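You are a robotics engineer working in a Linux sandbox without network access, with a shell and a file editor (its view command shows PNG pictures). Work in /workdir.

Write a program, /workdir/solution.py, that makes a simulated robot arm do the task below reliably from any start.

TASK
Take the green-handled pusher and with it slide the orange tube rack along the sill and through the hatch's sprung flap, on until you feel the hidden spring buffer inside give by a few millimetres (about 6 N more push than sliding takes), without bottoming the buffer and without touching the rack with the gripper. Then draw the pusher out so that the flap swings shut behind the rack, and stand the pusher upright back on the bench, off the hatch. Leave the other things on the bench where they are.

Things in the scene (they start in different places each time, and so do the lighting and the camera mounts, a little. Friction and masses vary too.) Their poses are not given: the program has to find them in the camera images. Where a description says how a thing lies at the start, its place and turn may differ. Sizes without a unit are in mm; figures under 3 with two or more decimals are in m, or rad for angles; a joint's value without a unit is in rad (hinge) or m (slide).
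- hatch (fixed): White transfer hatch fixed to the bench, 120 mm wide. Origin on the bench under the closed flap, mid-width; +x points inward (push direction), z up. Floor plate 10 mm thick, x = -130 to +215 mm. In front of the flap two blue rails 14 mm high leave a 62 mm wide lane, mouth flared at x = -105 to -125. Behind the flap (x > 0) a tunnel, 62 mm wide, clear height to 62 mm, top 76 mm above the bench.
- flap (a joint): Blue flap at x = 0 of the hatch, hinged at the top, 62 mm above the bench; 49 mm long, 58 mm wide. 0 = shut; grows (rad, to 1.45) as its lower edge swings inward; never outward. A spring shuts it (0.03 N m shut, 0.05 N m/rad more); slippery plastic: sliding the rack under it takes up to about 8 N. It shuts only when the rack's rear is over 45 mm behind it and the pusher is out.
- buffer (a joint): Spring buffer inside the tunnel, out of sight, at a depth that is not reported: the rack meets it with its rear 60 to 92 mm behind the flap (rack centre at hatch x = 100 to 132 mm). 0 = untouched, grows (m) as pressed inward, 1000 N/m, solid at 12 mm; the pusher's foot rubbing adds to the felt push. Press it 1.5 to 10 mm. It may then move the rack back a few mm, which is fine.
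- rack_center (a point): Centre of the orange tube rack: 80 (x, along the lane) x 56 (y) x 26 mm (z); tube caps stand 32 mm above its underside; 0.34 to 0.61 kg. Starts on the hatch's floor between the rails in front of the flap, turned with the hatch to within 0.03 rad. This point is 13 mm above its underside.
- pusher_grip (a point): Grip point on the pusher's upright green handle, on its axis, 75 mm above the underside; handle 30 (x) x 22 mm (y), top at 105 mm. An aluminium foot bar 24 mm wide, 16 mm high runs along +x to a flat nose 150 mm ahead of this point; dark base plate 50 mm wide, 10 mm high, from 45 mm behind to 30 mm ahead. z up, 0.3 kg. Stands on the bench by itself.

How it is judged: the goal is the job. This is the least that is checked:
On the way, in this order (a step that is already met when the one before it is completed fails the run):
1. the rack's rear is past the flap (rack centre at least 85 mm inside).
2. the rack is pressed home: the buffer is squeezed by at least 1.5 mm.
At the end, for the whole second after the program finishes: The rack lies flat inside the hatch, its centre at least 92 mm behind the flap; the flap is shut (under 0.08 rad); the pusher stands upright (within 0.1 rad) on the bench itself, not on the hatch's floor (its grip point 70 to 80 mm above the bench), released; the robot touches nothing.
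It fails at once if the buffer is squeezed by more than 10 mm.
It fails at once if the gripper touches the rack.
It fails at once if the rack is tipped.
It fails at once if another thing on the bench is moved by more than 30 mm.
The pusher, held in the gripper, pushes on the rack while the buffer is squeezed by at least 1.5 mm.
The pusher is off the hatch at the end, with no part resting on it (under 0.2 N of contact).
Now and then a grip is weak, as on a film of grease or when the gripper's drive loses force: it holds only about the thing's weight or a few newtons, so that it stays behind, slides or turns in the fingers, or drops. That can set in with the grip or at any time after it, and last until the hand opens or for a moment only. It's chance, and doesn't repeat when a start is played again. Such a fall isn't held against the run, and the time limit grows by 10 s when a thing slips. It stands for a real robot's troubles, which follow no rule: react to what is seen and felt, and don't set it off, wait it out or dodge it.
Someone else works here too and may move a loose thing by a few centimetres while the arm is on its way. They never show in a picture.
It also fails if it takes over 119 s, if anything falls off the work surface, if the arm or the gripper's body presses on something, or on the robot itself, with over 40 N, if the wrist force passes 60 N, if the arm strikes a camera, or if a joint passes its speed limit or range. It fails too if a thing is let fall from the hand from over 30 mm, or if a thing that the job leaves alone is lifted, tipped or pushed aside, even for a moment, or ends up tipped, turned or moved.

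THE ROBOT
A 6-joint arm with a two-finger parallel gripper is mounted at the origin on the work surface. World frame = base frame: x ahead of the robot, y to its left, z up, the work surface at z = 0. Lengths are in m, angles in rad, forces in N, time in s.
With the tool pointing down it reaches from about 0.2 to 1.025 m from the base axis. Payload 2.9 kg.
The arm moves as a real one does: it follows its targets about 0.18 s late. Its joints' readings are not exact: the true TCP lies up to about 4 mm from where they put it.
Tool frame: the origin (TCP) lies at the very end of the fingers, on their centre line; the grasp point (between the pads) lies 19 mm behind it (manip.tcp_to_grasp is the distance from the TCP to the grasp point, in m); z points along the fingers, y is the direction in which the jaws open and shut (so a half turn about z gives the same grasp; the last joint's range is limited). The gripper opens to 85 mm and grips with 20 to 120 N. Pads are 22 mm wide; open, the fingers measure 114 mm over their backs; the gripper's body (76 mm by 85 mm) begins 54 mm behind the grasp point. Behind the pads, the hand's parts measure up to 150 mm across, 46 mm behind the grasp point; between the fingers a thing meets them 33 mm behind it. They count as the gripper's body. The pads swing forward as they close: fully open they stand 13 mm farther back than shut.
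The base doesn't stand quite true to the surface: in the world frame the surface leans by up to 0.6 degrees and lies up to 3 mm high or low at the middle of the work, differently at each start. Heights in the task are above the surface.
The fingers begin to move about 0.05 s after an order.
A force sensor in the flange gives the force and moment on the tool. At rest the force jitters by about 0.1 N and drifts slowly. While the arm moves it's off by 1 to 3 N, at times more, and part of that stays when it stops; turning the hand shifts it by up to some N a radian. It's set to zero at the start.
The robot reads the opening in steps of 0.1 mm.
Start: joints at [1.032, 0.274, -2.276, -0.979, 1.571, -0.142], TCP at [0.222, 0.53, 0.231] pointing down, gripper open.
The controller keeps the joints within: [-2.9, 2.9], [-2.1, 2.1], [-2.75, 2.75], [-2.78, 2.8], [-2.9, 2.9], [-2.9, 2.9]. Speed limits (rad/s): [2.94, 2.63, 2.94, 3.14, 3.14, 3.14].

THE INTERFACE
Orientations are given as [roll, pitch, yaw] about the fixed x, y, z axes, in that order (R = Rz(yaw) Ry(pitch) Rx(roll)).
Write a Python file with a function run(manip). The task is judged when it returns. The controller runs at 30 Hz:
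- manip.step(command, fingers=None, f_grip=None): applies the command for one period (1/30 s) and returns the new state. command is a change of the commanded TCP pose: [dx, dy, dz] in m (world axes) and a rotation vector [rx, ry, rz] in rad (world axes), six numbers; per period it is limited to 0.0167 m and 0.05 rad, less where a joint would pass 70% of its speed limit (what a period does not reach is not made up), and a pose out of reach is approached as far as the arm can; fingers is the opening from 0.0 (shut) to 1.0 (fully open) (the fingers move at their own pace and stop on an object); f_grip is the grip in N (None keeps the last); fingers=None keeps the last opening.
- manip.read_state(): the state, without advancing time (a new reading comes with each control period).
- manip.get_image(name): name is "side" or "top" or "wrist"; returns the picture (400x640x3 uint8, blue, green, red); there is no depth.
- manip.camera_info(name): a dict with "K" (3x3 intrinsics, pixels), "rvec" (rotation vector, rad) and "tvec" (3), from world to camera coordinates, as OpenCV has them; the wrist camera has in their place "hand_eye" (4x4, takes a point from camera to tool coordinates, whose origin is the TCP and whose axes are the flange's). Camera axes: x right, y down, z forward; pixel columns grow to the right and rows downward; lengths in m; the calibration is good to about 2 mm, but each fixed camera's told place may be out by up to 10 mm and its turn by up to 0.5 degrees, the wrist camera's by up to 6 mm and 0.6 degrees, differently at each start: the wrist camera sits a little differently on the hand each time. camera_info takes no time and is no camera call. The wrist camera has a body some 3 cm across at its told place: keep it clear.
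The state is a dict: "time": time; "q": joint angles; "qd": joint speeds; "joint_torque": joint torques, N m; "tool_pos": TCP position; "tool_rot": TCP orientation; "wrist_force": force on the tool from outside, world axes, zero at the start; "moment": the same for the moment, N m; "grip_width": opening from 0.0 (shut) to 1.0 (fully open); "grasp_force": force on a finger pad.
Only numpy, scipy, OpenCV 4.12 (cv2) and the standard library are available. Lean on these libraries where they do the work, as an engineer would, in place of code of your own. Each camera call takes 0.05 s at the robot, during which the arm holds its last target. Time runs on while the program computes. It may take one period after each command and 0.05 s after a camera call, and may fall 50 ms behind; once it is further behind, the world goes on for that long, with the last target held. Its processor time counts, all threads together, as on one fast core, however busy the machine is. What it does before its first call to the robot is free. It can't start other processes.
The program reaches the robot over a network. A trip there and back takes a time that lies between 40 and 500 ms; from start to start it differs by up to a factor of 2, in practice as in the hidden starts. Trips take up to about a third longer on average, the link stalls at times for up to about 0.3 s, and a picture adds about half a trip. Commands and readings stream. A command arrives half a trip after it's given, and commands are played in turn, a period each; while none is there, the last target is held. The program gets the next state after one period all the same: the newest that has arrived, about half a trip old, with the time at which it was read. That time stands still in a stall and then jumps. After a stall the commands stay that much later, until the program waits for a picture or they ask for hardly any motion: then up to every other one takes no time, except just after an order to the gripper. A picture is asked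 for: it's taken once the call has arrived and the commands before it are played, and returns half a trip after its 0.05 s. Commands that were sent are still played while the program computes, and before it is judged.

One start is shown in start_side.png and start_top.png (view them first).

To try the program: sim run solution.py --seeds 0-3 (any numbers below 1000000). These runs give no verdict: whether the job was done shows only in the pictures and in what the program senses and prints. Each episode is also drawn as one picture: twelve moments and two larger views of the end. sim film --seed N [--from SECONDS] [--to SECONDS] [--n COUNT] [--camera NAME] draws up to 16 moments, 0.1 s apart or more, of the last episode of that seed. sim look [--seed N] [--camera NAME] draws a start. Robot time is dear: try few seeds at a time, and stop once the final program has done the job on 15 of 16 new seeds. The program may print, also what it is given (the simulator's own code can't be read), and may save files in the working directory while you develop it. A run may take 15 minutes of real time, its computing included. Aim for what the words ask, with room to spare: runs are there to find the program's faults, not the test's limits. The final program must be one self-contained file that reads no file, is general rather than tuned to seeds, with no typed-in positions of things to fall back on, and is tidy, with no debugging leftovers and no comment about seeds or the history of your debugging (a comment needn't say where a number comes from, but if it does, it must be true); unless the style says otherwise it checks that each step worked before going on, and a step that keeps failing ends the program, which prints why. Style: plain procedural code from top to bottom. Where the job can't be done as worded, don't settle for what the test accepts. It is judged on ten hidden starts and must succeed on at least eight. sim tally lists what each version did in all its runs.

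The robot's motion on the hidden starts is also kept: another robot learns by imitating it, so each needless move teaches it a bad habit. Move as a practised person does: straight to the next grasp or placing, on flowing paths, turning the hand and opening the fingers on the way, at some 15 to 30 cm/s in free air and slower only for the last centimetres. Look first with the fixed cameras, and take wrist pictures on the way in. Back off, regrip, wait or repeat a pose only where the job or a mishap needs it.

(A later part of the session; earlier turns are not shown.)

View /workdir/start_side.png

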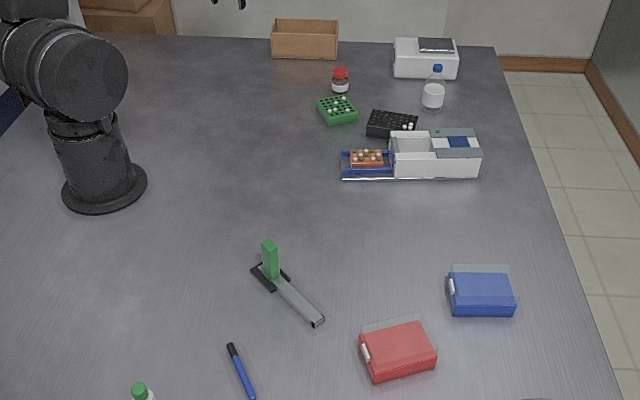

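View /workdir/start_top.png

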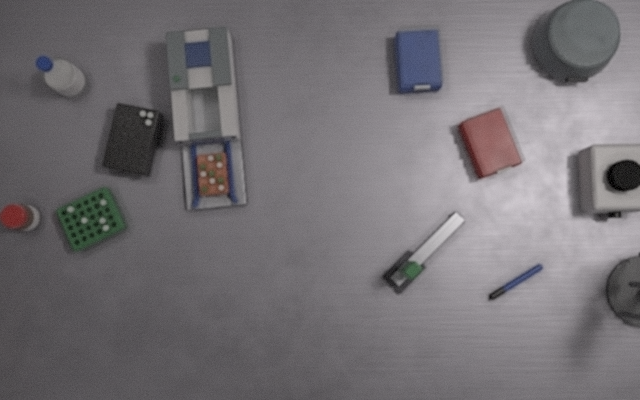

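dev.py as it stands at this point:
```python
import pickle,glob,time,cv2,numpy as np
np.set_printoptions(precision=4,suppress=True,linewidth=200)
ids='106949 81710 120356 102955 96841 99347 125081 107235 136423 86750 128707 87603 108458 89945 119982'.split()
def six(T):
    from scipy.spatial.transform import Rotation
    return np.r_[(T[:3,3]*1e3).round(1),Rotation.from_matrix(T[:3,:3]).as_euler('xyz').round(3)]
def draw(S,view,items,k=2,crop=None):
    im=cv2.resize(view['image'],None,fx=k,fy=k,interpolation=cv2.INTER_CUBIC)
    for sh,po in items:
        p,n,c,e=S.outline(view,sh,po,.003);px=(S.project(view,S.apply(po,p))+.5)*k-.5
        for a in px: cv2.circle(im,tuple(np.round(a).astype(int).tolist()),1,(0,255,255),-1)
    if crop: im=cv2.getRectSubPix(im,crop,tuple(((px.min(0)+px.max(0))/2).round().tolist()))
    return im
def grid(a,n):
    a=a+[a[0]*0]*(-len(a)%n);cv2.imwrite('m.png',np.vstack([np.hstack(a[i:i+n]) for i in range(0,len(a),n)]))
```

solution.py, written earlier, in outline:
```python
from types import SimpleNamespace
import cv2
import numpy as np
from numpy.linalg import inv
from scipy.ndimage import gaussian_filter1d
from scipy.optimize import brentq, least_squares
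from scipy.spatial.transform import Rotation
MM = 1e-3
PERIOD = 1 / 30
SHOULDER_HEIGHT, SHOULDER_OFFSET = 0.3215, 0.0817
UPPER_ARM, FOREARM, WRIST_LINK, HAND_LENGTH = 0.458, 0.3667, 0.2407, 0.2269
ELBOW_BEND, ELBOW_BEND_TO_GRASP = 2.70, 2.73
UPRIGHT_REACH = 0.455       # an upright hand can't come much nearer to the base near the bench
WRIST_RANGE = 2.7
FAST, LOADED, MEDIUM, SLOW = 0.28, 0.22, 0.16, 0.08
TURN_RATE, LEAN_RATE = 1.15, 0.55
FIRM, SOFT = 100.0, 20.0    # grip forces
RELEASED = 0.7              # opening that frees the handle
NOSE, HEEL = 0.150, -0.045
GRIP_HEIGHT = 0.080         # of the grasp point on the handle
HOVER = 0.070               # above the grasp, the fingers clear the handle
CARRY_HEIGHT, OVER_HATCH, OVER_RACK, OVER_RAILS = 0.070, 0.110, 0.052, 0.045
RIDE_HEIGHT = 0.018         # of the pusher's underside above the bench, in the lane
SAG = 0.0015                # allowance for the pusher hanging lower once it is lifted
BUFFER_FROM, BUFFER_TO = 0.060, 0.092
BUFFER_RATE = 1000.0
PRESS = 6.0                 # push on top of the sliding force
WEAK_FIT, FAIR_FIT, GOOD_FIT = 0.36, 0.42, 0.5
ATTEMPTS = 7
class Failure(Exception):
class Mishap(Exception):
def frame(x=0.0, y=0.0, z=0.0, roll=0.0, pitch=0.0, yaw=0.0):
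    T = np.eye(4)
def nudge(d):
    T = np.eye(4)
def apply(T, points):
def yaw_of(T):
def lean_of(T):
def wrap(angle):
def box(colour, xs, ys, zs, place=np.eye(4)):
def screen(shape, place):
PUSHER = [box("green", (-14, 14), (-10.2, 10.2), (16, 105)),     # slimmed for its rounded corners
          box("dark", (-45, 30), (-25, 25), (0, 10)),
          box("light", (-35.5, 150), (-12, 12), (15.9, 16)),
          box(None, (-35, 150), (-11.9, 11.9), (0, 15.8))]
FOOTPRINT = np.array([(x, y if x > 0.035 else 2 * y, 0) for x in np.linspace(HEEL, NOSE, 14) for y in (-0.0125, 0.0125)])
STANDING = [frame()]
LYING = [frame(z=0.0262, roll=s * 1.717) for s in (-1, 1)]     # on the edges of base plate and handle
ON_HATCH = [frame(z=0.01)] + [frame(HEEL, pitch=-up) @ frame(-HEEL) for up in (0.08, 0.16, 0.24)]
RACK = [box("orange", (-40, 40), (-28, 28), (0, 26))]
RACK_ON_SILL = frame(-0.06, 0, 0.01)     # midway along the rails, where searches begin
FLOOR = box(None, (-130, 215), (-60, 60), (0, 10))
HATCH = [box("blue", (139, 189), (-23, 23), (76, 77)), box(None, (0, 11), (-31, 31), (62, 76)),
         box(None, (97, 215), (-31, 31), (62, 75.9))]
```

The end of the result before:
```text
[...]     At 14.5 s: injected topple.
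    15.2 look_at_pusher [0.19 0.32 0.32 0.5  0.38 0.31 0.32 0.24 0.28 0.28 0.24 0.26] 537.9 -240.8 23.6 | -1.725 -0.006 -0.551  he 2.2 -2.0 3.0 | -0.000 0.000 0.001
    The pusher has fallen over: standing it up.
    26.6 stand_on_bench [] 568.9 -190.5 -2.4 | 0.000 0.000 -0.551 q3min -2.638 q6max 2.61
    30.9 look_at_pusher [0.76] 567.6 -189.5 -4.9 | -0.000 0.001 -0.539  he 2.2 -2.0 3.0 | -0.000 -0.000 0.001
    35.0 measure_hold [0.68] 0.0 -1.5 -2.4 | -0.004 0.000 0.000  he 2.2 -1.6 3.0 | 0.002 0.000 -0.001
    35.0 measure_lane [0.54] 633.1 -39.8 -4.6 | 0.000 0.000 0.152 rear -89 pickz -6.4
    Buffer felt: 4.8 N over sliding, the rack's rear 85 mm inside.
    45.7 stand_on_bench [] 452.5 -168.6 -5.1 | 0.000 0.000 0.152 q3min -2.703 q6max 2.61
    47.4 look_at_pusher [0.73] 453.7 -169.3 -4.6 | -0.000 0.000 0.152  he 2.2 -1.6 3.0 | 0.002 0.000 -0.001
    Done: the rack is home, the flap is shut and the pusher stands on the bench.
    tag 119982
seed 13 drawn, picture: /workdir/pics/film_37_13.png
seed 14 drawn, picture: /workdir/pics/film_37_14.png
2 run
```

```bash
cd /workdir; cat > t9.py <<'E'
import sys
from dev import *
import solution as S
from solution import *
A=[]
for tag in sys.argv[1:]:
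    V,H=pickle.load(open(f'd/r_{tag}.pkl','rb'))[1:]
    for n,im,s,c,_ in V:
        if n=='wrist' and s['grasp_force']>80 and s['tool_pos'][2]>.11:A.append(im);break
grid(A,3)
E
python3 t9.py 119982 102955 87603 86750 99347 128707; wc -l solution.py
```

View /workdir/m.png

View /workdir/pics/film_37_14.png

```bash
cd /workdir; sed -n '/^# -* the arm/,$p' solution.py | head -c 29000
```

```text
952 solution.py
```

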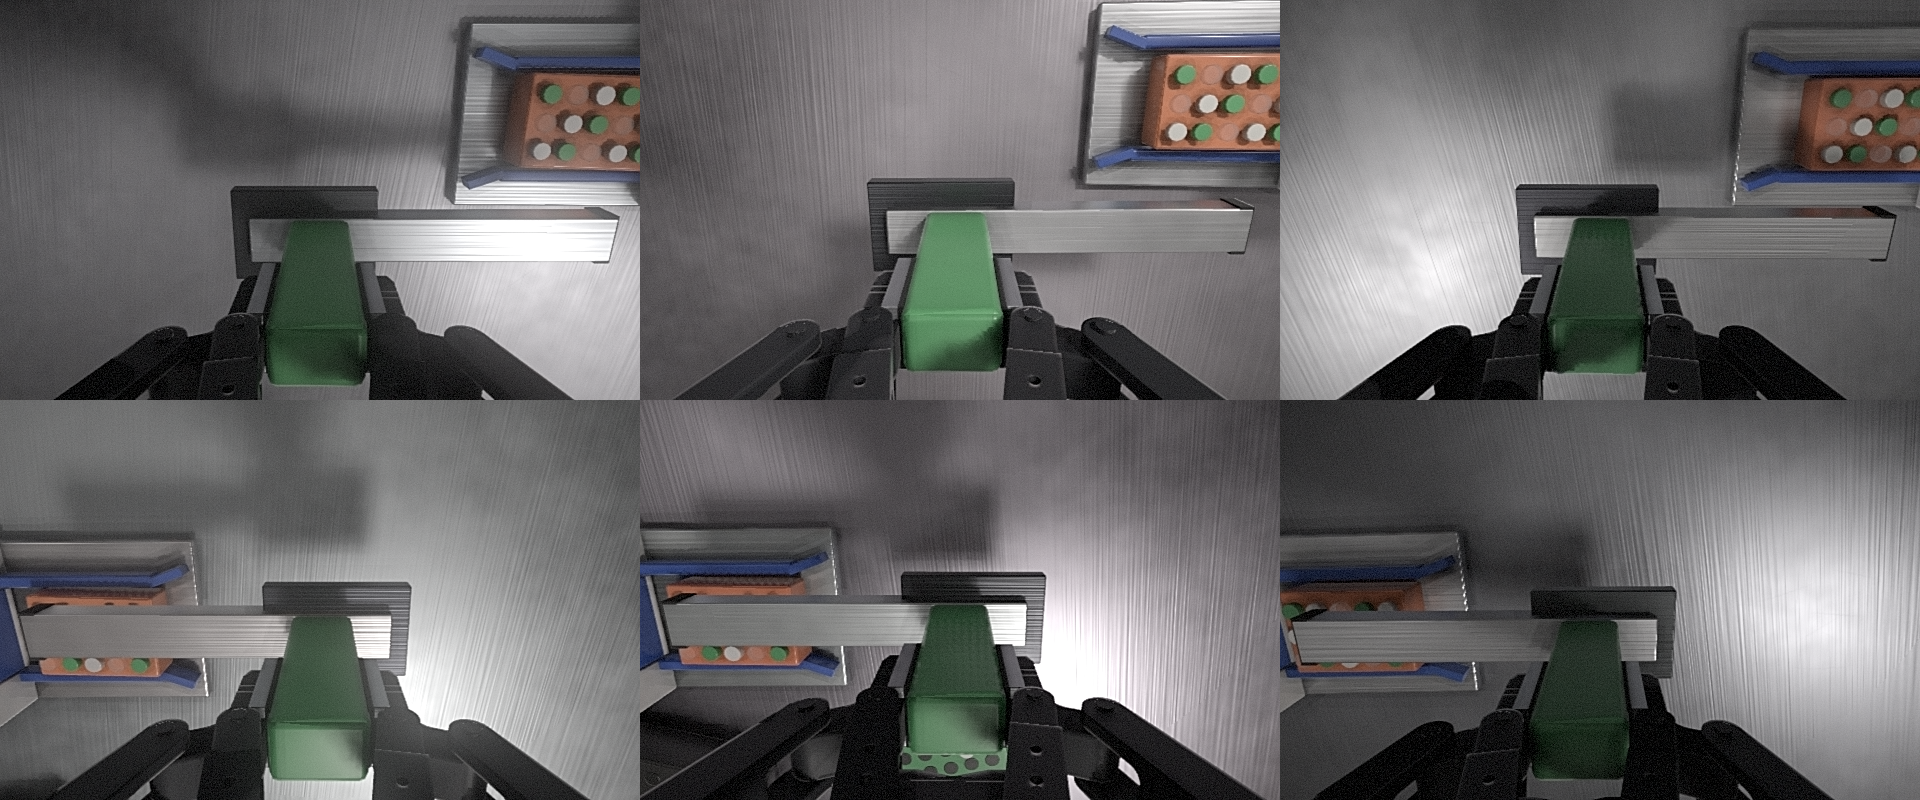

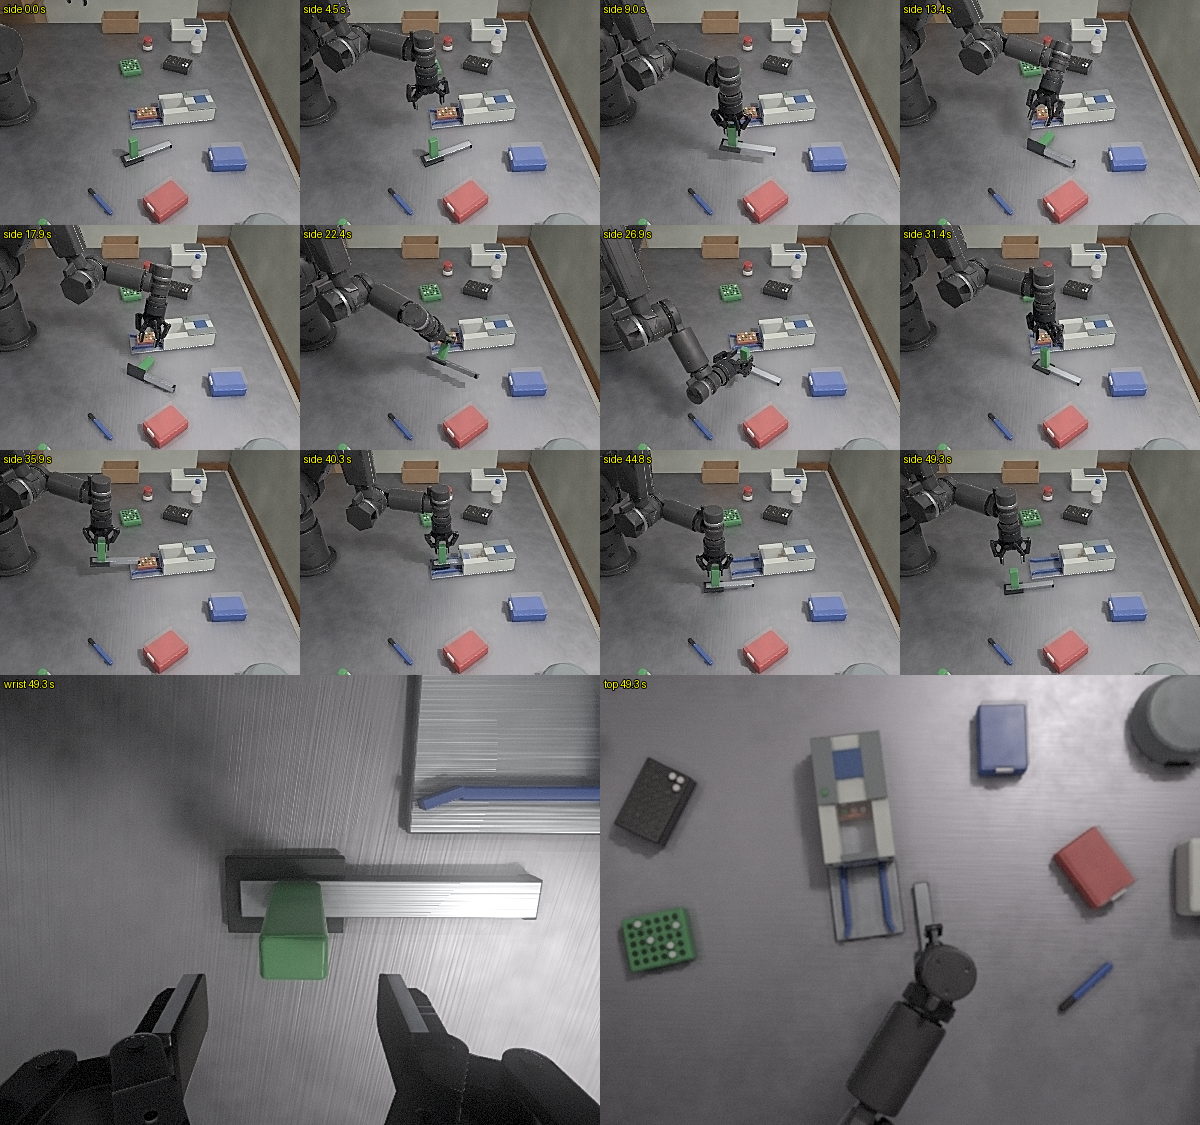

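```text
# ---------------------------------------------------------------- the arm

def base_angle(point):
    return np.arctan2(point[1], point[0]) - np.arcsin(SHOULDER_OFFSET / np.hypot(point[0], point[1]))


def joint_angles(tool):
    """Shoulder, elbow bend, first wrist joint and last joint for a tool pose, and that wrist joint's height."""
    wrist = tool[:3, 3] - HAND_LENGTH * tool[:3, 2]
    turn = base_angle(wrist)
    plane = np.array([[np.cos(turn), np.sin(turn), 0], [0, 0, 1]])
    out, up = plane @ tool[:3, 2]
    link = np.array([-up, out]) / np.hypot(out, up)
    span = plane @ wrist - WRIST_LINK * link - [0, SHOULDER_HEIGHT]
    bend = np.arccos(np.clip((span @ span - UPPER_ARM ** 2 - FOREARM ** 2) / (2 * UPPER_ARM * FOREARM), -1, 1))
    shoulder = np.arctan2(*span) - np.arctan2(FOREARM * np.sin(bend), UPPER_ARM + FOREARM * np.cos(bend))
    along, across, _ = link @ plane @ tool[:3, :3]
    return shoulder, bend, np.arctan2(*link) - shoulder - bend, np.arctan2(-across, along), span[1] + SHOULDER_HEIGHT


def elbow_bend(tool):
    return joint_angles(tool)[1]


def within_reach(tool):
    *angles, height = joint_angles(tool)
    return height > 0.13 and (np.abs(angles) < [2.0, ELBOW_BEND_TO_GRASP, WRIST_RANGE, WRIST_RANGE]).all()


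def least_lean(tool_at, bend=ELBOW_BEND):
    """Near the base the elbow can't fold enough for an upright hand: the pose with the least lean."""
    upright = tool_at(0.0)
    if elbow_bend(upright) <= bend:
        return upright
    if elbow_bend(tool_at(0.6)) >= bend:
        raise Failure("a pose that the job needs is too near the robot's base")
    return tool_at(brentq(lambda lean: elbow_bend(tool_at(lean)) - bend, 0, 0.6, xtol=1e-4))


def to_coordinates(tool):
    """Position, lean (rotation vector, x and y) and yaw, the yaw unwrapped as the last joint has it."""
    axis = np.cross([0, 0, -1.0], tool[:3, 2])
    lean = axis / np.sinc(np.arccos(np.clip(-tool[2, 2], -1, 1)) / np.pi)
    middle = base_angle(tool[:3, 3])
    yaw = yaw_of(nudge(np.r_[0, 0, 0, -lean]) @ tool)
    return np.r_[tool[:3, 3], lean[:2], middle + wrap(yaw - middle)]


def to_tool(c):
    return nudge(np.r_[c[:5], 0]) @ frame(roll=np.pi, yaw=c[5])


def measured(arm):
    return frame(*arm.state["tool_pos"], *arm.state["tool_rot"])


def command(arm, tool, fingers=None, grip=None):
    turn = Rotation.from_matrix(tool[:3, :3] @ arm.target[:3, :3].T).as_rotvec()
    arm.state = arm.manip.step(np.r_[tool[:3, 3] - arm.target[:3, 3], turn], fingers, grip)
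    arm.target = tool
    arm.history.append(arm.state)


def glide(arm, legs, stop=lambda: False, blend=0.45):
    """Flow through the (tool pose, speed) legs with rounded corners. False if `stop` cut it short."""
    knots = np.array([to_coordinates(tool) for tool in [arm.target] + [tool for tool, _ in legs]])
    change = np.diff(knots, axis=0)
    spans = np.max([np.linalg.norm(change[:, :3], axis=1) / [speed for _, speed in legs],
                    np.linalg.norm(change[:, 3:5], axis=1) / LEAN_RATE,
                    np.abs(change[:, 5]) / TURN_RATE], axis=0)
    times = np.r_[0, np.cumsum(spans + 1e-6)]
    ticks = np.arange(0, times[-1] + PERIOD, PERIOD)
    window = np.hanning(round(blend / PERIOD) + 2)[1:-1]
    steps = [np.convolve(np.diff(np.interp(ticks, times, k)), window / window.sum()) for k in knots.T]
    here = knots[0]
    for step in np.transpose(steps):
        if stop():
            for share in (0.7, 0.4, 0.15):
                here = here + share * step
                command(arm, to_tool(here))
            return False
        here = here + step
        command(arm, to_tool(here))
    return True


def wait(arm, seconds, until=lambda: False):
    for _ in range(round(seconds / PERIOD)):
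        if until():
            return True
        command(arm, arm.target)
    return False


def sweep(start, end, speed):
    """Legs from start to end: straight, or bowed just enough to keep away from the base."""
    a, b = to_coordinates(start), to_coordinates(end)
    line = np.linspace(a, b, 13)[1:]
    radii = np.linspace(np.hypot(*a[:2]), np.hypot(*b[:2]), 13)[1:]
    angles = np.linspace(np.arctan2(a[1], a[0]), np.arctan2(b[1], b[0]), 13)[1:]
    bow = np.zeros_like(line)
    bow[:, :2] = radii[:, None] * np.c_[np.cos(angles), np.sin(angles)] - line[:, :2]
    limit = max(ELBOW_BEND - 0.05, elbow_bend(start), elbow_bend(end)) + 0.005
    for share in np.arange(0, 1.5, 0.1):
        tools = [to_tool(c) for c in line + share * bow]
        if max(map(elbow_bend, tools)) < limit:
            break
    last = line[-1] - to_coordinates(tools[-2])
    easing = to_tool(line[-1] - last * min(1, 0.015 / (np.linalg.norm(last[:3]) + 1e-6)))
    return [(tool, speed) for tool in tools[:-1] + [easing]] + [(end, SLOW)]


def fixed_view(arm, name):
    info, image = arm.manip.camera_info(name), arm.manip.get_image(name)
    return make_view(image, info["K"], nudge(np.r_[info["tvec"], info["rvec"]]))


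def wrist_picture(arm):
    wait(arm, 0.35)
    image = arm.manip.get_image("wrist")
    arm.state = arm.manip.read_state()
    return image


def wrist_view(arm, image):
    return make_view(image, arm.K, inv(measured(arm) @ arm.hand_eye))


def felt(arm, key, count):
    return np.median([state[key] for state in arm.history[-count:]], axis=0)


def holding(arm):
    return 0.020 < arm.state["grip_width"] * 0.085 < 0.045


def grip_is_sound(arm):
    return abs(arm.state["grip_width"] * 0.085 - 0.030) < 0.004 and arm.state["grasp_force"] > 0.82 * FIRM


def held_pusher(arm):
    return measured(arm) @ inv(arm.hold)


def aimed_pusher(arm):
    return arm.target @ inv(arm.hold)


def nose_in_hatch(scene, pusher):
    return apply(inv(scene.hatch) @ pusher, [NOSE, 0, 0])


def under_flap(arm, scene):
    x, y, z = nose_in_hatch(scene, aimed_pusher(arm))
    return x > -0.012 and abs(y) < 0.031 and z < 0.04


def plain_hold(side):
    """The tool in the pusher's frame, with the camera on its left (1) or right (-1)."""
    return frame(z=GRIP_HEIGHT - 0.019, roll=np.pi, yaw=side * np.pi / 2)


def seated(hold):
    """The hold once the flat pads have squared the handle: it can only slide and roll between them."""
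    plain = plain_hold(np.sign(hold[1, 0]))
    off = plain @ inv(hold)
    _, y, z = apply(off, [0, 0, GRIP_HEIGHT])
    return inv(frame(0, y, z, roll=np.arctan2(off[2, 1], off[2, 2])) @ frame(z=-GRIP_HEIGHT)) @ plain


def lane_pose(arm, scene, x, y=0.0, z=RIDE_HEIGHT):
    """The tool pose that puts the nose at a point of the hatch, the heel raised if the reach needs it."""
    return least_lean(lambda lean: scene.hatch @ frame(x, y, z, pitch=lean) @ frame(-NOSE) @ arm.hold)


# ---------------------------------------------------------------- finding things

def fit_pusher(view, scene, handle, stance, yaws):
    """Fit the pusher, resting in a given way, around a green patch: (score, pose)."""
    middle = apply(stance, [0, 0, 0.067])
    x, y, _ = at_height(view, project(view, handle), middle[2])
    centred = frame(*-middle[:2], scene.bench) @ stance
    score, pose = search(view, PUSHER, [frame(x, y, yaw=yaw) @ centred for yaw in yaws], 0.018, 0.003)
    if score < 0.2:
        return score, pose
    shape = PUSHER + screen(HATCH, inv(pose) @ scene.hatch)
    poses = [pose @ inv(stance) @ frame(yaw=yaw) @ stance for yaw in np.linspace(-0.1, 0.1, 11)]
    pose = search(view, shape, poses, 0.0045, 0.0015)[1]
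    if clear_of_hatch(scene, pose):
        upright = np.abs(stance[:3, :3])     # free to slide and turn on the bench, but hardly to leave it
        return refine(view, shape, pose, np.r_[upright @ [0.01, 0.01, 0.001], upright @ [0.003, 0.003, 0.05]])
    poses = [pose @ frame(z=0.03, roll=roll, pitch=pitch) @ frame(z=-0.03)
             for roll in np.linspace(-0.18, 0.18, 7) for pitch in (-0.04, 0, 0.04)]
    freedom = [0.01, 0.01, 0.002, 0.04, 0.04, 0.05]
    pose = refine(view, shape, search(view, shape, poses, 0.008, 0.002)[1], freedom)[1]
    return refine(view, shape, pose, freedom)


def find_pusher(view, scene, yaw=None):
    """The pusher as (score, pose): first as it is expected, then turned any way, then fallen or propped."""
    handles = blobs(view, "green", 0.067, 4e-4, 5e-3)
    any_yaw = np.arange(0, 2 * np.pi, 0.1)
    rounds = [] if yaw is None else [(handles, STANDING, yaw + np.array([-0.1, 0, 0.1]))]
    rounds += [(handles, STANDING, any_yaw), (handles, LYING, any_yaw),
               ([h for h in handles if hatch_gap(scene.hatch, h) < NOSE], ON_HATCH, any_yaw)]
    fits = []
    for patches, stances, yaws in rounds:
        fits += [fit_pusher(view, scene, patch, stance, yaws) for patch in patches for stance in stances]
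        if best_of(fits)[0] > 0.6:
            break
    return best_of(fits)


def find_hatch(view):
    """The hatch, sought around the rack on its sill: (score, pose)."""
    shape = HATCH + screen(RACK, RACK_ON_SILL)
    fits = []
    for x, y, _ in blobs(view, "orange", 0.033, 6e-4, 8e-3):
        yaws = np.arctan2(y, x) + np.arange(-1.0, 1.0, 0.04)
        fits.append(search(view, shape, [frame(x, y, 0.01, yaw=yaw) @ inv(RACK_ON_SILL) for yaw in yaws], 0.024, 0.003))
    score, pose = best_of(fits)
    return refine(view, shape, pose, [0.01, 0.01, 0, 0, 0, 0.05]) if fits else (score, pose)


def agreed(fits, name):
    """The level pose that is the mean of the good fits near the best one."""
    score, best = best_of(fits)
    if score < FAIR_FIT:
        raise Failure(f"can't find {name}")
    offs = [inv(best) @ pose for s, pose in fits if s >= FAIR_FIT and np.linalg.norm((pose - best)[:3, 3]) < 0.04]
    x, y, _ = apply(best, np.mean([off[:3, 3] for off in offs], axis=0))
    return frame(x, y, yaw=yaw_of(best) + np.mean([yaw_of(off) for off in offs if abs(yaw_of(off)) < 0.1]))


def survey(arm):
    """Find the hatch and the pusher with the fixed cameras."""
    top, side = fixed_view(arm, "top"), fixed_view(arm, "side")
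    hatches = [find_hatch(view) for view in (top, side)]
    hatch = agreed(hatches, "the hatch with the rack on its sill")
    scene = SimpleNamespace(hatch=hatch, hatch_from_top=hatches[0][1] if hatches[0][0] > FAIR_FIT else hatch,
                            top=top, bench=0.0, picked_at=None, rack_rear=None, pressed=False)
    scene.pusher = agreed([find_pusher(view, scene) for view in (top, side)], "the pusher")
    map_room(top, hatch, scene.pusher)
    return scene


def map_room(top, hatch, pusher):
    """Add to the top view a map of the distance to the nearest other thing on the bench."""
    maps = top["maps"]
    edges = cv2.morphologyEx(cv2.medianBlur(maps["light"], 5), cv2.MORPH_GRADIENT, np.ones((5, 5)))
    busy = (edges > 0.3) | (maps["vivid"] > 0.2)
    known = np.zeros(busy.shape, np.uint8)
    for b in screen(PUSHER, pusher) + screen(HATCH + [FLOOR], hatch):
        corners = project(top, apply(b["place"], (2 * np.array(list(np.ndindex(2, 2, 2))) - 1) * b["half"]))
        cv2.fillConvexPoly(known, cv2.convexHull(corners.astype(np.int32)), 1)
    busy &= cv2.dilate(known, np.ones((19, 19))) == 0
    distance = cv2.distanceTransform((~busy).astype(np.uint8), cv2.DIST_L2, 3)
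    maps["room"] = distance * np.float32(pixel_size(top, hatch[:3, 3]))


def hatch_gap(hatch, points, front=-0.130):
    """How far points are, seen from above, outside the part of the hatch behind `front`."""
    p = apply(inv(hatch), points)
    return np.maximum(np.maximum(front - p[..., 0], p[..., 0] - 0.215), np.abs(p[..., 1]) - 0.060)


def clear_of_hatch(scene, pusher):
    return hatch_gap(scene.hatch, apply(pusher, FOOTPRINT)).min() > 0.005


def is_put_away(scene):
    return scene.pressed and lean_of(scene.pusher) < 0.08 and clear_of_hatch(scene, scene.pusher)


def free_spot(scene, pusher):
    """The nearest place on the bench with room for the pusher, turned as it is."""
    below = frame(*pusher[:2, 3], scene.bench, yaw=yaw_of(pusher))
    line = np.arange(-0.24, 0.241, 0.02)
    shifts = np.array([(x, y, 0) for x in line for y in line]) @ below[:3, :3].T
    points = apply(below, FOOTPRINT) + shifts[:, None]
    room = sample(scene.top, "room", project(scene.top, points)).min(1)
    radius = np.linalg.norm(below[:2, 3] + shifts[:, :2], axis=1)
    allowed = (hatch_gap(scene.hatch, points).min(1) > 0.025) & (radius > UPRIGHT_REACH) & (radius < 0.8)
    cost = np.linalg.norm(shifts, axis=1) + 4 * np.maximum(0.06 - room, 0)
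    return frame(*shifts[np.where(allowed, cost, np.inf).argmin()]) @ below


def calibrate_on_pads(arm, image):
    """Correct the wrist camera's place from where it sees the fully open pads."""
    view = make_view(image, arm.K, inv(arm.hand_eye))
    pose = search(view, PADS, [frame(z=z) for z in np.arange(-0.012, 0.0091, 0.003)], 0.01, 0.001)[1]
    score, pose = refine(view, PADS, pose, [0.005, 0.005, 0.005, 0, 0, 0.005])
    if score > GOOD_FIT:
        arm.hand_eye = inv(pose) @ arm.hand_eye


def measure_hold(arm, scene, image):
    """See how the pusher sits in the hand. What the pads don't allow is put down to the camera."""
    view, expected = wrist_view(arm, image), held_pusher(arm)
    shape = PUSHER + screen(HATCH, inv(expected) @ scene.hatch)
    freedom = [0.003, 0.003, 0.003, 0.02, 0.005, 0.02]
    poses = [expected @ frame(z=z) for z in np.arange(-0.006, 0.0061, 0.002)]
    score, pose = refine(view, shape, search(view, shape, poses, 0.003, 0.001)[1], freedom)
    if score < GOOD_FIT:
        poses = [expected @ frame(z=GRIP_HEIGHT, roll=roll) @ frame(z=-GRIP_HEIGHT - slide)
                 for slide in np.arange(0, 0.04, 0.005) for roll in np.arange(-0.4, 0.41, 0.08)]
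        score, pose = refine(view, shape, search(view, shape, poses, 0.009, 0.003)[1], freedom)
    if score < FAIR_FIT:
        return False
    seen = inv(pose) @ measured(arm)
    arm.hold = seated(seen)
    correction = inv(arm.hold) @ seen
    if scene.rack_rear is None and grip_is_sound(arm) and Rotation.from_matrix(correction[:3, :3]).magnitude() < 0.03:
        arm.hand_eye = correction @ arm.hand_eye
    return True


def measure_lane(arm, scene, image):
    """Locate the rails and the rack from close by, in the picture that also shows the pusher."""
    view, pusher = wrist_view(arm, image), held_pusher(arm)
    hatch = frame(*scene.hatch[:2, 3], scene.bench, yaw=yaw_of(scene.hatch))

    def rails(rack):
        return HATCH + screen(RACK, rack) + screen(PUSHER, inv(hatch) @ pusher)

    hatch = search(view, rails(RACK_ON_SILL), [hatch], 0.03, 0.0015)[1]
    places = [hatch @ frame(x, 0, 0.01) for x in np.arange(-0.120, -0.039, 0.010)]
    rack_score, rack = search(view, RACK, places, 0.006, 0.002)
    score, hatch = refine(view, rails(inv(hatch) @ rack), hatch, [0.01, 0.01, 0.0003, 0, 0, 0.01])
    if score < FAIR_FIT or rack_score < 0.25:
        raise Mishap("can't make out the rack between the rails")
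    scene.hatch, scene.bench = hatch, hatch[2, 3]
    scene.rack_rear = (inv(hatch) @ rack)[0, 3] - 0.040


# ---------------------------------------------------------------- the steps of the job

def choose_grasp(arm, scene):
    """Of the two ways round, the grasp that needs the least turning, above all with the load."""
    point = apply(scene.pusher, [0, 0, GRIP_HEIGHT])
    point[2] = max(point[2], GRIP_HEIGHT - 0.004)
    axis = np.cross([0, 0, 1], point) / np.hypot(*point[:2])
    options = []
    for side in (1, -1):
        upright = frame(z=-GRIP_HEIGHT, yaw=yaw_of(scene.pusher)) @ plain_hold(side)
        tool = least_lean(lambda lean: nudge(np.r_[point, lean * axis]) @ upright, ELBOW_BEND_TO_GRASP)
        yaw = to_coordinates(tool)[5]
        turning = abs(yaw - yaw_of(scene.hatch) - side * np.pi / 2) + 0.5 * abs(yaw - to_coordinates(arm.target)[5])
        if abs(yaw - base_angle(point)) < WRIST_RANGE:
            options.append((-turning, tool))
    return best_of(options)[1]


def is_near(arm, tool, distance, turn):
    off = to_coordinates(tool) - to_coordinates(arm.target)
    return np.hypot(*off[:2]) < distance and abs(off[5]) < turn


def look_at_pusher(arm, scene):
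    image = wrist_picture(arm)
    if arm.state["grip_width"] > 0.99:
        calibrate_on_pads(arm, image)
    score, pose = find_pusher(wrist_view(arm, image), scene, yaw_of(scene.pusher))
    if score < (FAIR_FIT if clear_of_hatch(scene, pose) else WEAK_FIT):
        return False
    scene.pusher = pose
    if arm.hold is None:
        scene.bench = pose[2, 3]
    return True


def rise(arm):
    """Lift the open hand clear of the handle."""
    lift = GRIP_HEIGHT - 0.019 + HOVER - arm.target[2, 3]
    if lift > 0.008:
        glide(arm, [(frame(z=lift) @ arm.target, MEDIUM)])


def reach_pusher(arm, scene, travel):
    """Bring the open fingers round the handle, after a close look on the way in."""
    for _ in range(6):
        if travel or arm.target[2, 2] > -0.9:
            rise(arm)
            glide(arm, sweep(arm.target, frame(z=HOVER) @ choose_grasp(arm, scene), FAST))
        travel = True
        if not look_at_pusher(arm, scene):
            score, scene.pusher = best_of([find_pusher(fixed_view(arm, name), scene) for name in ("side", "top")])
            if score < WEAK_FIT:
                raise Failure("can't find the pusher")
            continue
        if is_put_away(scene):
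            return
        grasp = choose_grasp(arm, scene)
        if lean_of(scene.pusher) > 1.0:
            if is_near(arm, grasp, 0.12, 1.0):
                stand_up_pusher(arm, scene)
        elif is_near(arm, grasp, 0.01, 0.2) and arm.target[2, 3] < grasp[2, 3] + 0.055:
            glide(arm, [(grasp, SLOW)], blend=0.25)
            return
        elif is_near(arm, grasp, 0.07, 0.7) and arm.target[2, 3] >= grasp[2, 3] + 0.055:
            glide(arm, [(frame(z=0.047) @ grasp, MEDIUM), (grasp, 0.11)])
            return
    raise Failure("can't get the hand over the pusher")


def hand_is_clear(scene, tool):
    """Whether a slanting hand stays off the hatch and the other things."""
    points = apply(tool, HAND)
    ground = np.where(hatch_gap(scene.hatch, points) < 0.012, 0.052, 0.0)
    ground[sample(scene.top, "room", project(scene.top, points[None]))[0] < 0.005] = 0.07
    ground[hatch_gap(scene.hatch, points, front=0) < 0.012] = 0.095
    return (points[:, 2] > ground - 0.005).all()


def plan_standing_up(arm, scene):
    """A slanting grasp on the fallen pusher's handle, and the legs that turn it upright over a free spot."""
    lying, plans = scene.pusher, []
    roll = np.arctan2(lying[2, 1], lying[2, 2])
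    for turn in (0, 0.5, -0.5, 1.0, -1.0, 1.5, -1.5):
        spot = free_spot(scene, frame(*apply(lying, [0, 0, GRIP_HEIGHT]), yaw=yaw_of(lying) + turn))
        for slant, side in [(slant, side) for slant in (0.8, 0.6, 0.4) for side in (1, -1)]:
            grasp = (lying @ frame(z=GRIP_HEIGHT, roll=np.sign(roll) * slant - roll)
                     @ frame(roll=np.pi, yaw=side * np.pi / 2))
            grasp[2, 3] = max(grasp[2, 3], scene.bench + 0.009 + 0.011 * np.sin(slant))     # pads off the bench
            hold = inv(lying) @ grasp
            raised, upright = frame(z=0.115) @ grasp, frame(z=0.055) @ spot @ hold
            path = [to_tool(c) for c in np.linspace(to_coordinates(raised), to_coordinates(upright), 8)]
            if all(within_reach(tool) and hand_is_clear(scene, tool) for tool in [grasp, spot @ hold] + path):
                turning = abs(to_coordinates(grasp)[5] - to_coordinates(arm.target)[5])
                plans.append((3 * slant - abs(turn) - turning, (grasp, [(raised, MEDIUM), (upright, MEDIUM)])))
    if not plans:
        raise Failure("the pusher has fallen over where the hand can't stand it up")
    return best_of(plans)[1]


def stand_up_pusher(arm, scene):
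    print("The pusher has fallen over: standing it up.")
    grasp, legs = plan_standing_up(arm, scene)
    command(arm, arm.target, 0.6)
    glide(arm, [(legs[0][0], MEDIUM), (frame(z=0.02) @ grasp, MEDIUM), (grasp, 0.04)])
    arm.hold = inv(scene.pusher) @ grasp
    close_on_handle(arm, FIRM)
    haul(arm, legs)
    stand_on_bench(arm, scene)


def close_on_handle(arm, grip):
    command(arm, arm.target, 0.0, grip)
    if not wait(arm, 1.8, lambda: holding(arm) and felt(arm, "grasp_force", 5) > 0.85 * grip - 3):
        raise Mishap("the fingers got no firm hold of the handle")


def take_pusher(arm, scene):
    arm.hold = seated(inv(scene.pusher) @ arm.target)
    scene.picked_at = arm.target if clear_of_hatch(scene, scene.pusher) else None
    if lean_of(inv(scene.pusher) @ aimed_pusher(arm)) > 0.025:
        # Squaring the handle would lever the foot into the bench: lift it a little before gripping hard.
        close_on_handle(arm, SOFT)
        glide(arm, [(frame(z=0.02) @ arm.target, SLOW)], blend=0.25)
        scene.picked_at = None
    close_on_handle(arm, FIRM)


def haul(arm, legs):
    """Move with the pusher, minding the grip."""
    if not glide(arm, legs, lambda: not grip_is_sound(arm)):
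        raise Mishap("the grip gave way")


def carry_to_lane(arm, scene):
    """Carry the pusher to just over the sill and look at both. Returns the way down behind the rack."""
    aside = np.sign((inv(scene.hatch) @ scene.pusher)[1, 3])
    camera_leads = aside * arm.hold[1, 0] < 0
    lookout = lane_pose(arm, scene, -0.07, aside * (0.05 if camera_leads else 0.022), CARRY_HEIGHT)
    lowest = apply(aimed_pusher(arm), FOOTPRINT)[:, 2].min()
    raised = frame(z=CARRY_HEIGHT - lowest) @ arm.target
    legs = [(raised, MEDIUM)] + sweep(raised, lookout, LOADED)
    over = [i for i, (tool, _) in enumerate(legs)
            if hatch_gap(scene.hatch, apply(tool @ inv(arm.hold), FOOTPRINT), front=0).min() < 0.035]
    if over:
        extra = np.interp(range(len(legs)), [over[-1] + 1, len(legs) - 1], [OVER_HATCH - CARRY_HEIGHT, 0])
        legs = [(frame(z=z) @ tool, speed) for z, (tool, speed) in zip(extra, legs)]
    haul(arm, legs)

    image, before = wrist_picture(arm), arm.hold
    if not grip_is_sound(arm):
        raise Mishap("the grip gave way")
    if not measure_hold(arm, scene, image):
        raise Mishap("can't make out the pusher in the hand")
    moved = inv(before) @ arm.hold
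    if np.linalg.norm(moved[:3, 3]) > 0.012 or lean_of(moved) > 0.12:
        raise Mishap("the pusher has slipped in the fingers")
    if scene.rack_rear is None:
        if scene.picked_at is not None and abs(moved[2, 3]) < 0.005:
            scene.bench = (scene.picked_at @ inv(arm.hold))[2, 3] + SAG
        measure_lane(arm, scene, image)
    behind = scene.rack_rear - 0.016
    return behind, [(lane_pose(arm, scene, behind, z=OVER_RACK), MEDIUM), (lane_pose(arm, scene, behind), 0.1)]


def resume_in_lane(arm, scene):
    """After a new grasp under the flap: come off the floor, and off the buffer if the rack is on it."""
    start = min(nose_in_hatch(scene, aimed_pusher(arm))[0], BUFFER_FROM - 0.016)
    return start, [(frame(z=0.007) @ arm.target, 0.03), (lane_pose(arm, scene, start), 0.05)]


def push_through_flap(arm, scene, start, way_in):
    """Slide the rack in briskly, to just short of the nearest place where the buffer can be."""
    rest, grips = felt(arm, "wrist_force", 1), []

    def must_stop():
        grips.append(grip_is_sound(arm))
        x, _, z = nose_in_hatch(scene, aimed_pusher(arm))
        overhanging = x < 0.025 and z < 0.04     # a weak grip still pushes: go on to where the pusher can stand
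        blocked = np.linalg.norm((felt(arm, "wrist_force", 3) - rest)[:2]) > 25
        return blocked or not holding(arm) or not (all(grips) or overhanging)

    legs = [(lane_pose(arm, scene, x), SLOW) for x in np.linspace(start, BUFFER_FROM - 0.014, 14)[1:]]
    if not glide(arm, way_in + legs, must_stop):
        raise Mishap("the pusher met something hard" if all(grips) else "the grip gave way")


def press_home(arm, scene):
    """Creep on until the buffer pushes back. Readings come late, so the target never leads the last
    one by more than the buffer could still give."""
    inward = scene.hatch[:3, 0]
    x = nose_in_hatch(scene, aimed_pusher(arm))[0]
    deepest = BUFFER_TO + 0.014
    record = []
    for _ in range(round(20 / PERIOD)):
        if not grip_is_sound(arm):
            raise Mishap("the grip gave way")
        record.append((nose_in_hatch(scene, held_pusher(arm))[0], -arm.state["wrist_force"] @ inward))
        depths, pushes = np.array(record).T
        depth, extra = depths[-3:].mean(), 0.0
        sliding = pushes[(depths > depth - 0.018) & (depths < depth - 0.007)]
        if depth > BUFFER_FROM - 0.005 and len(sliding):
            extra = max(pushes[-3:].mean() - np.median(sliding), 0.0)
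            if pushes[-4:].min() - np.median(sliding) > PRESS - 1.7:
                scene.pressed = True
                print(f"Buffer felt: {extra:.1f} N over sliding, the rack's rear {depth / MM:.0f} mm inside.")
                return
        if depth > deepest - 0.001:
            break
        allowed = min(max(depth + (PRESS - extra) / BUFFER_RATE, BUFFER_FROM), deepest)
        x += np.clip(0.35 * (allowed - x), 0, 0.018 * PERIOD)
        command(arm, lane_pose(arm, scene, x))
    raise Mishap("felt no buffer")


def way_out(arm, scene):
    """Legs that draw the pusher from under the flap and lift it over the rails, as far as needed."""
    if under_flap(arm, scene):
        off_rack = max(nose_in_hatch(scene, aimed_pusher(arm))[0] - 0.012, -0.012)
        return [(lane_pose(arm, scene, off_rack, z=RIDE_HEIGHT + 0.003), 0.05),
                (lane_pose(arm, scene, -0.012, z=RIDE_HEIGHT + 0.014), MEDIUM),
                (lane_pose(arm, scene, -0.028, z=OVER_RAILS), MEDIUM)]
    lowest = apply(aimed_pusher(arm), FOOTPRINT)[:, 2].min() - scene.bench
    return [(frame(z=max(OVER_RAILS - lowest, 0)) @ arm.target, MEDIUM)]


def release(arm):
    command(arm, arm.target, RELEASED)
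    if not wait(arm, 2.0, lambda: arm.state["grip_width"] > 0.45):
        raise Failure("the fingers don't open")


def touched_down(arm, spot):
    """Whether something has just begun to bear the pusher's nose."""
    before = {key: np.median([state[key] for state in arm.history[-20:-5]], axis=0) for key in ("moment", "wrist_force")}
    nose_up = (before["moment"] - felt(arm, "moment", 2)) @ spot[:3, 1]
    return nose_up > 0.2 or felt(arm, "wrist_force", 5)[2] > before["wrist_force"][2] + 3


def stand_on_bench(arm, scene, trusted=True):
    """Set the pusher down nose first, which is springy, until the touch is felt; then level it.
    With a grip that can't be trusted it may hang lower than thought, so start feeling higher up."""
    pusher = aimed_pusher(arm)
    spot, legs = free_spot(scene, pusher), []
    if np.linalg.norm((spot - pusher)[:2, 3]) > 0.005:
        legs = way_out(arm, scene)
        pusher = legs[-1][0] @ inv(arm.hold)
        spot = free_spot(scene, pusher)

    def nose_down(height, pitch=0.06):
        return spot @ frame(NOSE, 0, height, pitch=pitch) @ frame(-NOSE) @ arm.hold

    height = 0.008 if trusted else min(0.028, pusher[2, 3] - scene.bench - 0.007)
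    legs += [(nose_down(pusher[2, 3] - scene.bench - 0.007), LOADED if trusted else MEDIUM), (nose_down(height), 0.1)]
    if trusted:
        haul(arm, legs)
    elif not glide(arm, legs, lambda: not holding(arm)):
        raise Mishap("the pusher slid out of the fingers")

    start = height
    for _ in range(round(15 / PERIOD)):
        reached = apply(inv(spot) @ held_pusher(arm), [NOSE, 0, 0])[2]
        if reached < start + 0.003 and touched_down(arm, spot) or reached < -0.009:
            break
        if not holding(arm):
            raise Mishap("the pusher slid out of the fingers")
        lead = 0.004 if height < 0.008 else 0.007
        height -= np.clip(0.4 * (height - min(reached, start) + lead), 0, 0.02 * PERIOD)
        command(arm, nose_down(height))
    scene.pusher = frame(z=reached) @ spot
    glide(arm, [(nose_down(reached + 0.001, pitch=0.012), 0.02)], blend=0.3)
    wait(arm, 0.1)
    release(arm)


def is_down(arm, scene):
    """Whether the pusher is as good as resting on the bench or on the hatch's floor."""
    pusher = aimed_pusher(arm)
    support = scene.bench if clear_of_hatch(scene, pusher) else scene.bench + 0.010
    return apply(pusher, [(0, -0.025, 0), (0, 0.025, 0)])[:, 2].min() < support + 0.010


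def lay_back_down(arm, scene):
    """Lower a pusher that the hand was standing up until it is just over the bench, as it hangs."""
    corners = np.vstack([FOOTPRINT, [(0, -0.011, 0.105), (0, 0.011, 0.105)]])
    drop = apply(aimed_pusher(arm), corners)[:, 2].min() - scene.bench - 0.015
    glide(arm, [(frame(z=-max(drop, 0)) @ arm.target, 0.03)], lambda: not holding(arm) or touched_down(arm, np.eye(4)))


def let_go(arm, scene):
    """After a mishap, leave the pusher at rest and the hand open, ready for a new grasp."""
    if holding(arm) and not is_down(arm, scene):
        if lean_of(aimed_pusher(arm)) > 0.5:
            lay_back_down(arm, scene)
        else:
```

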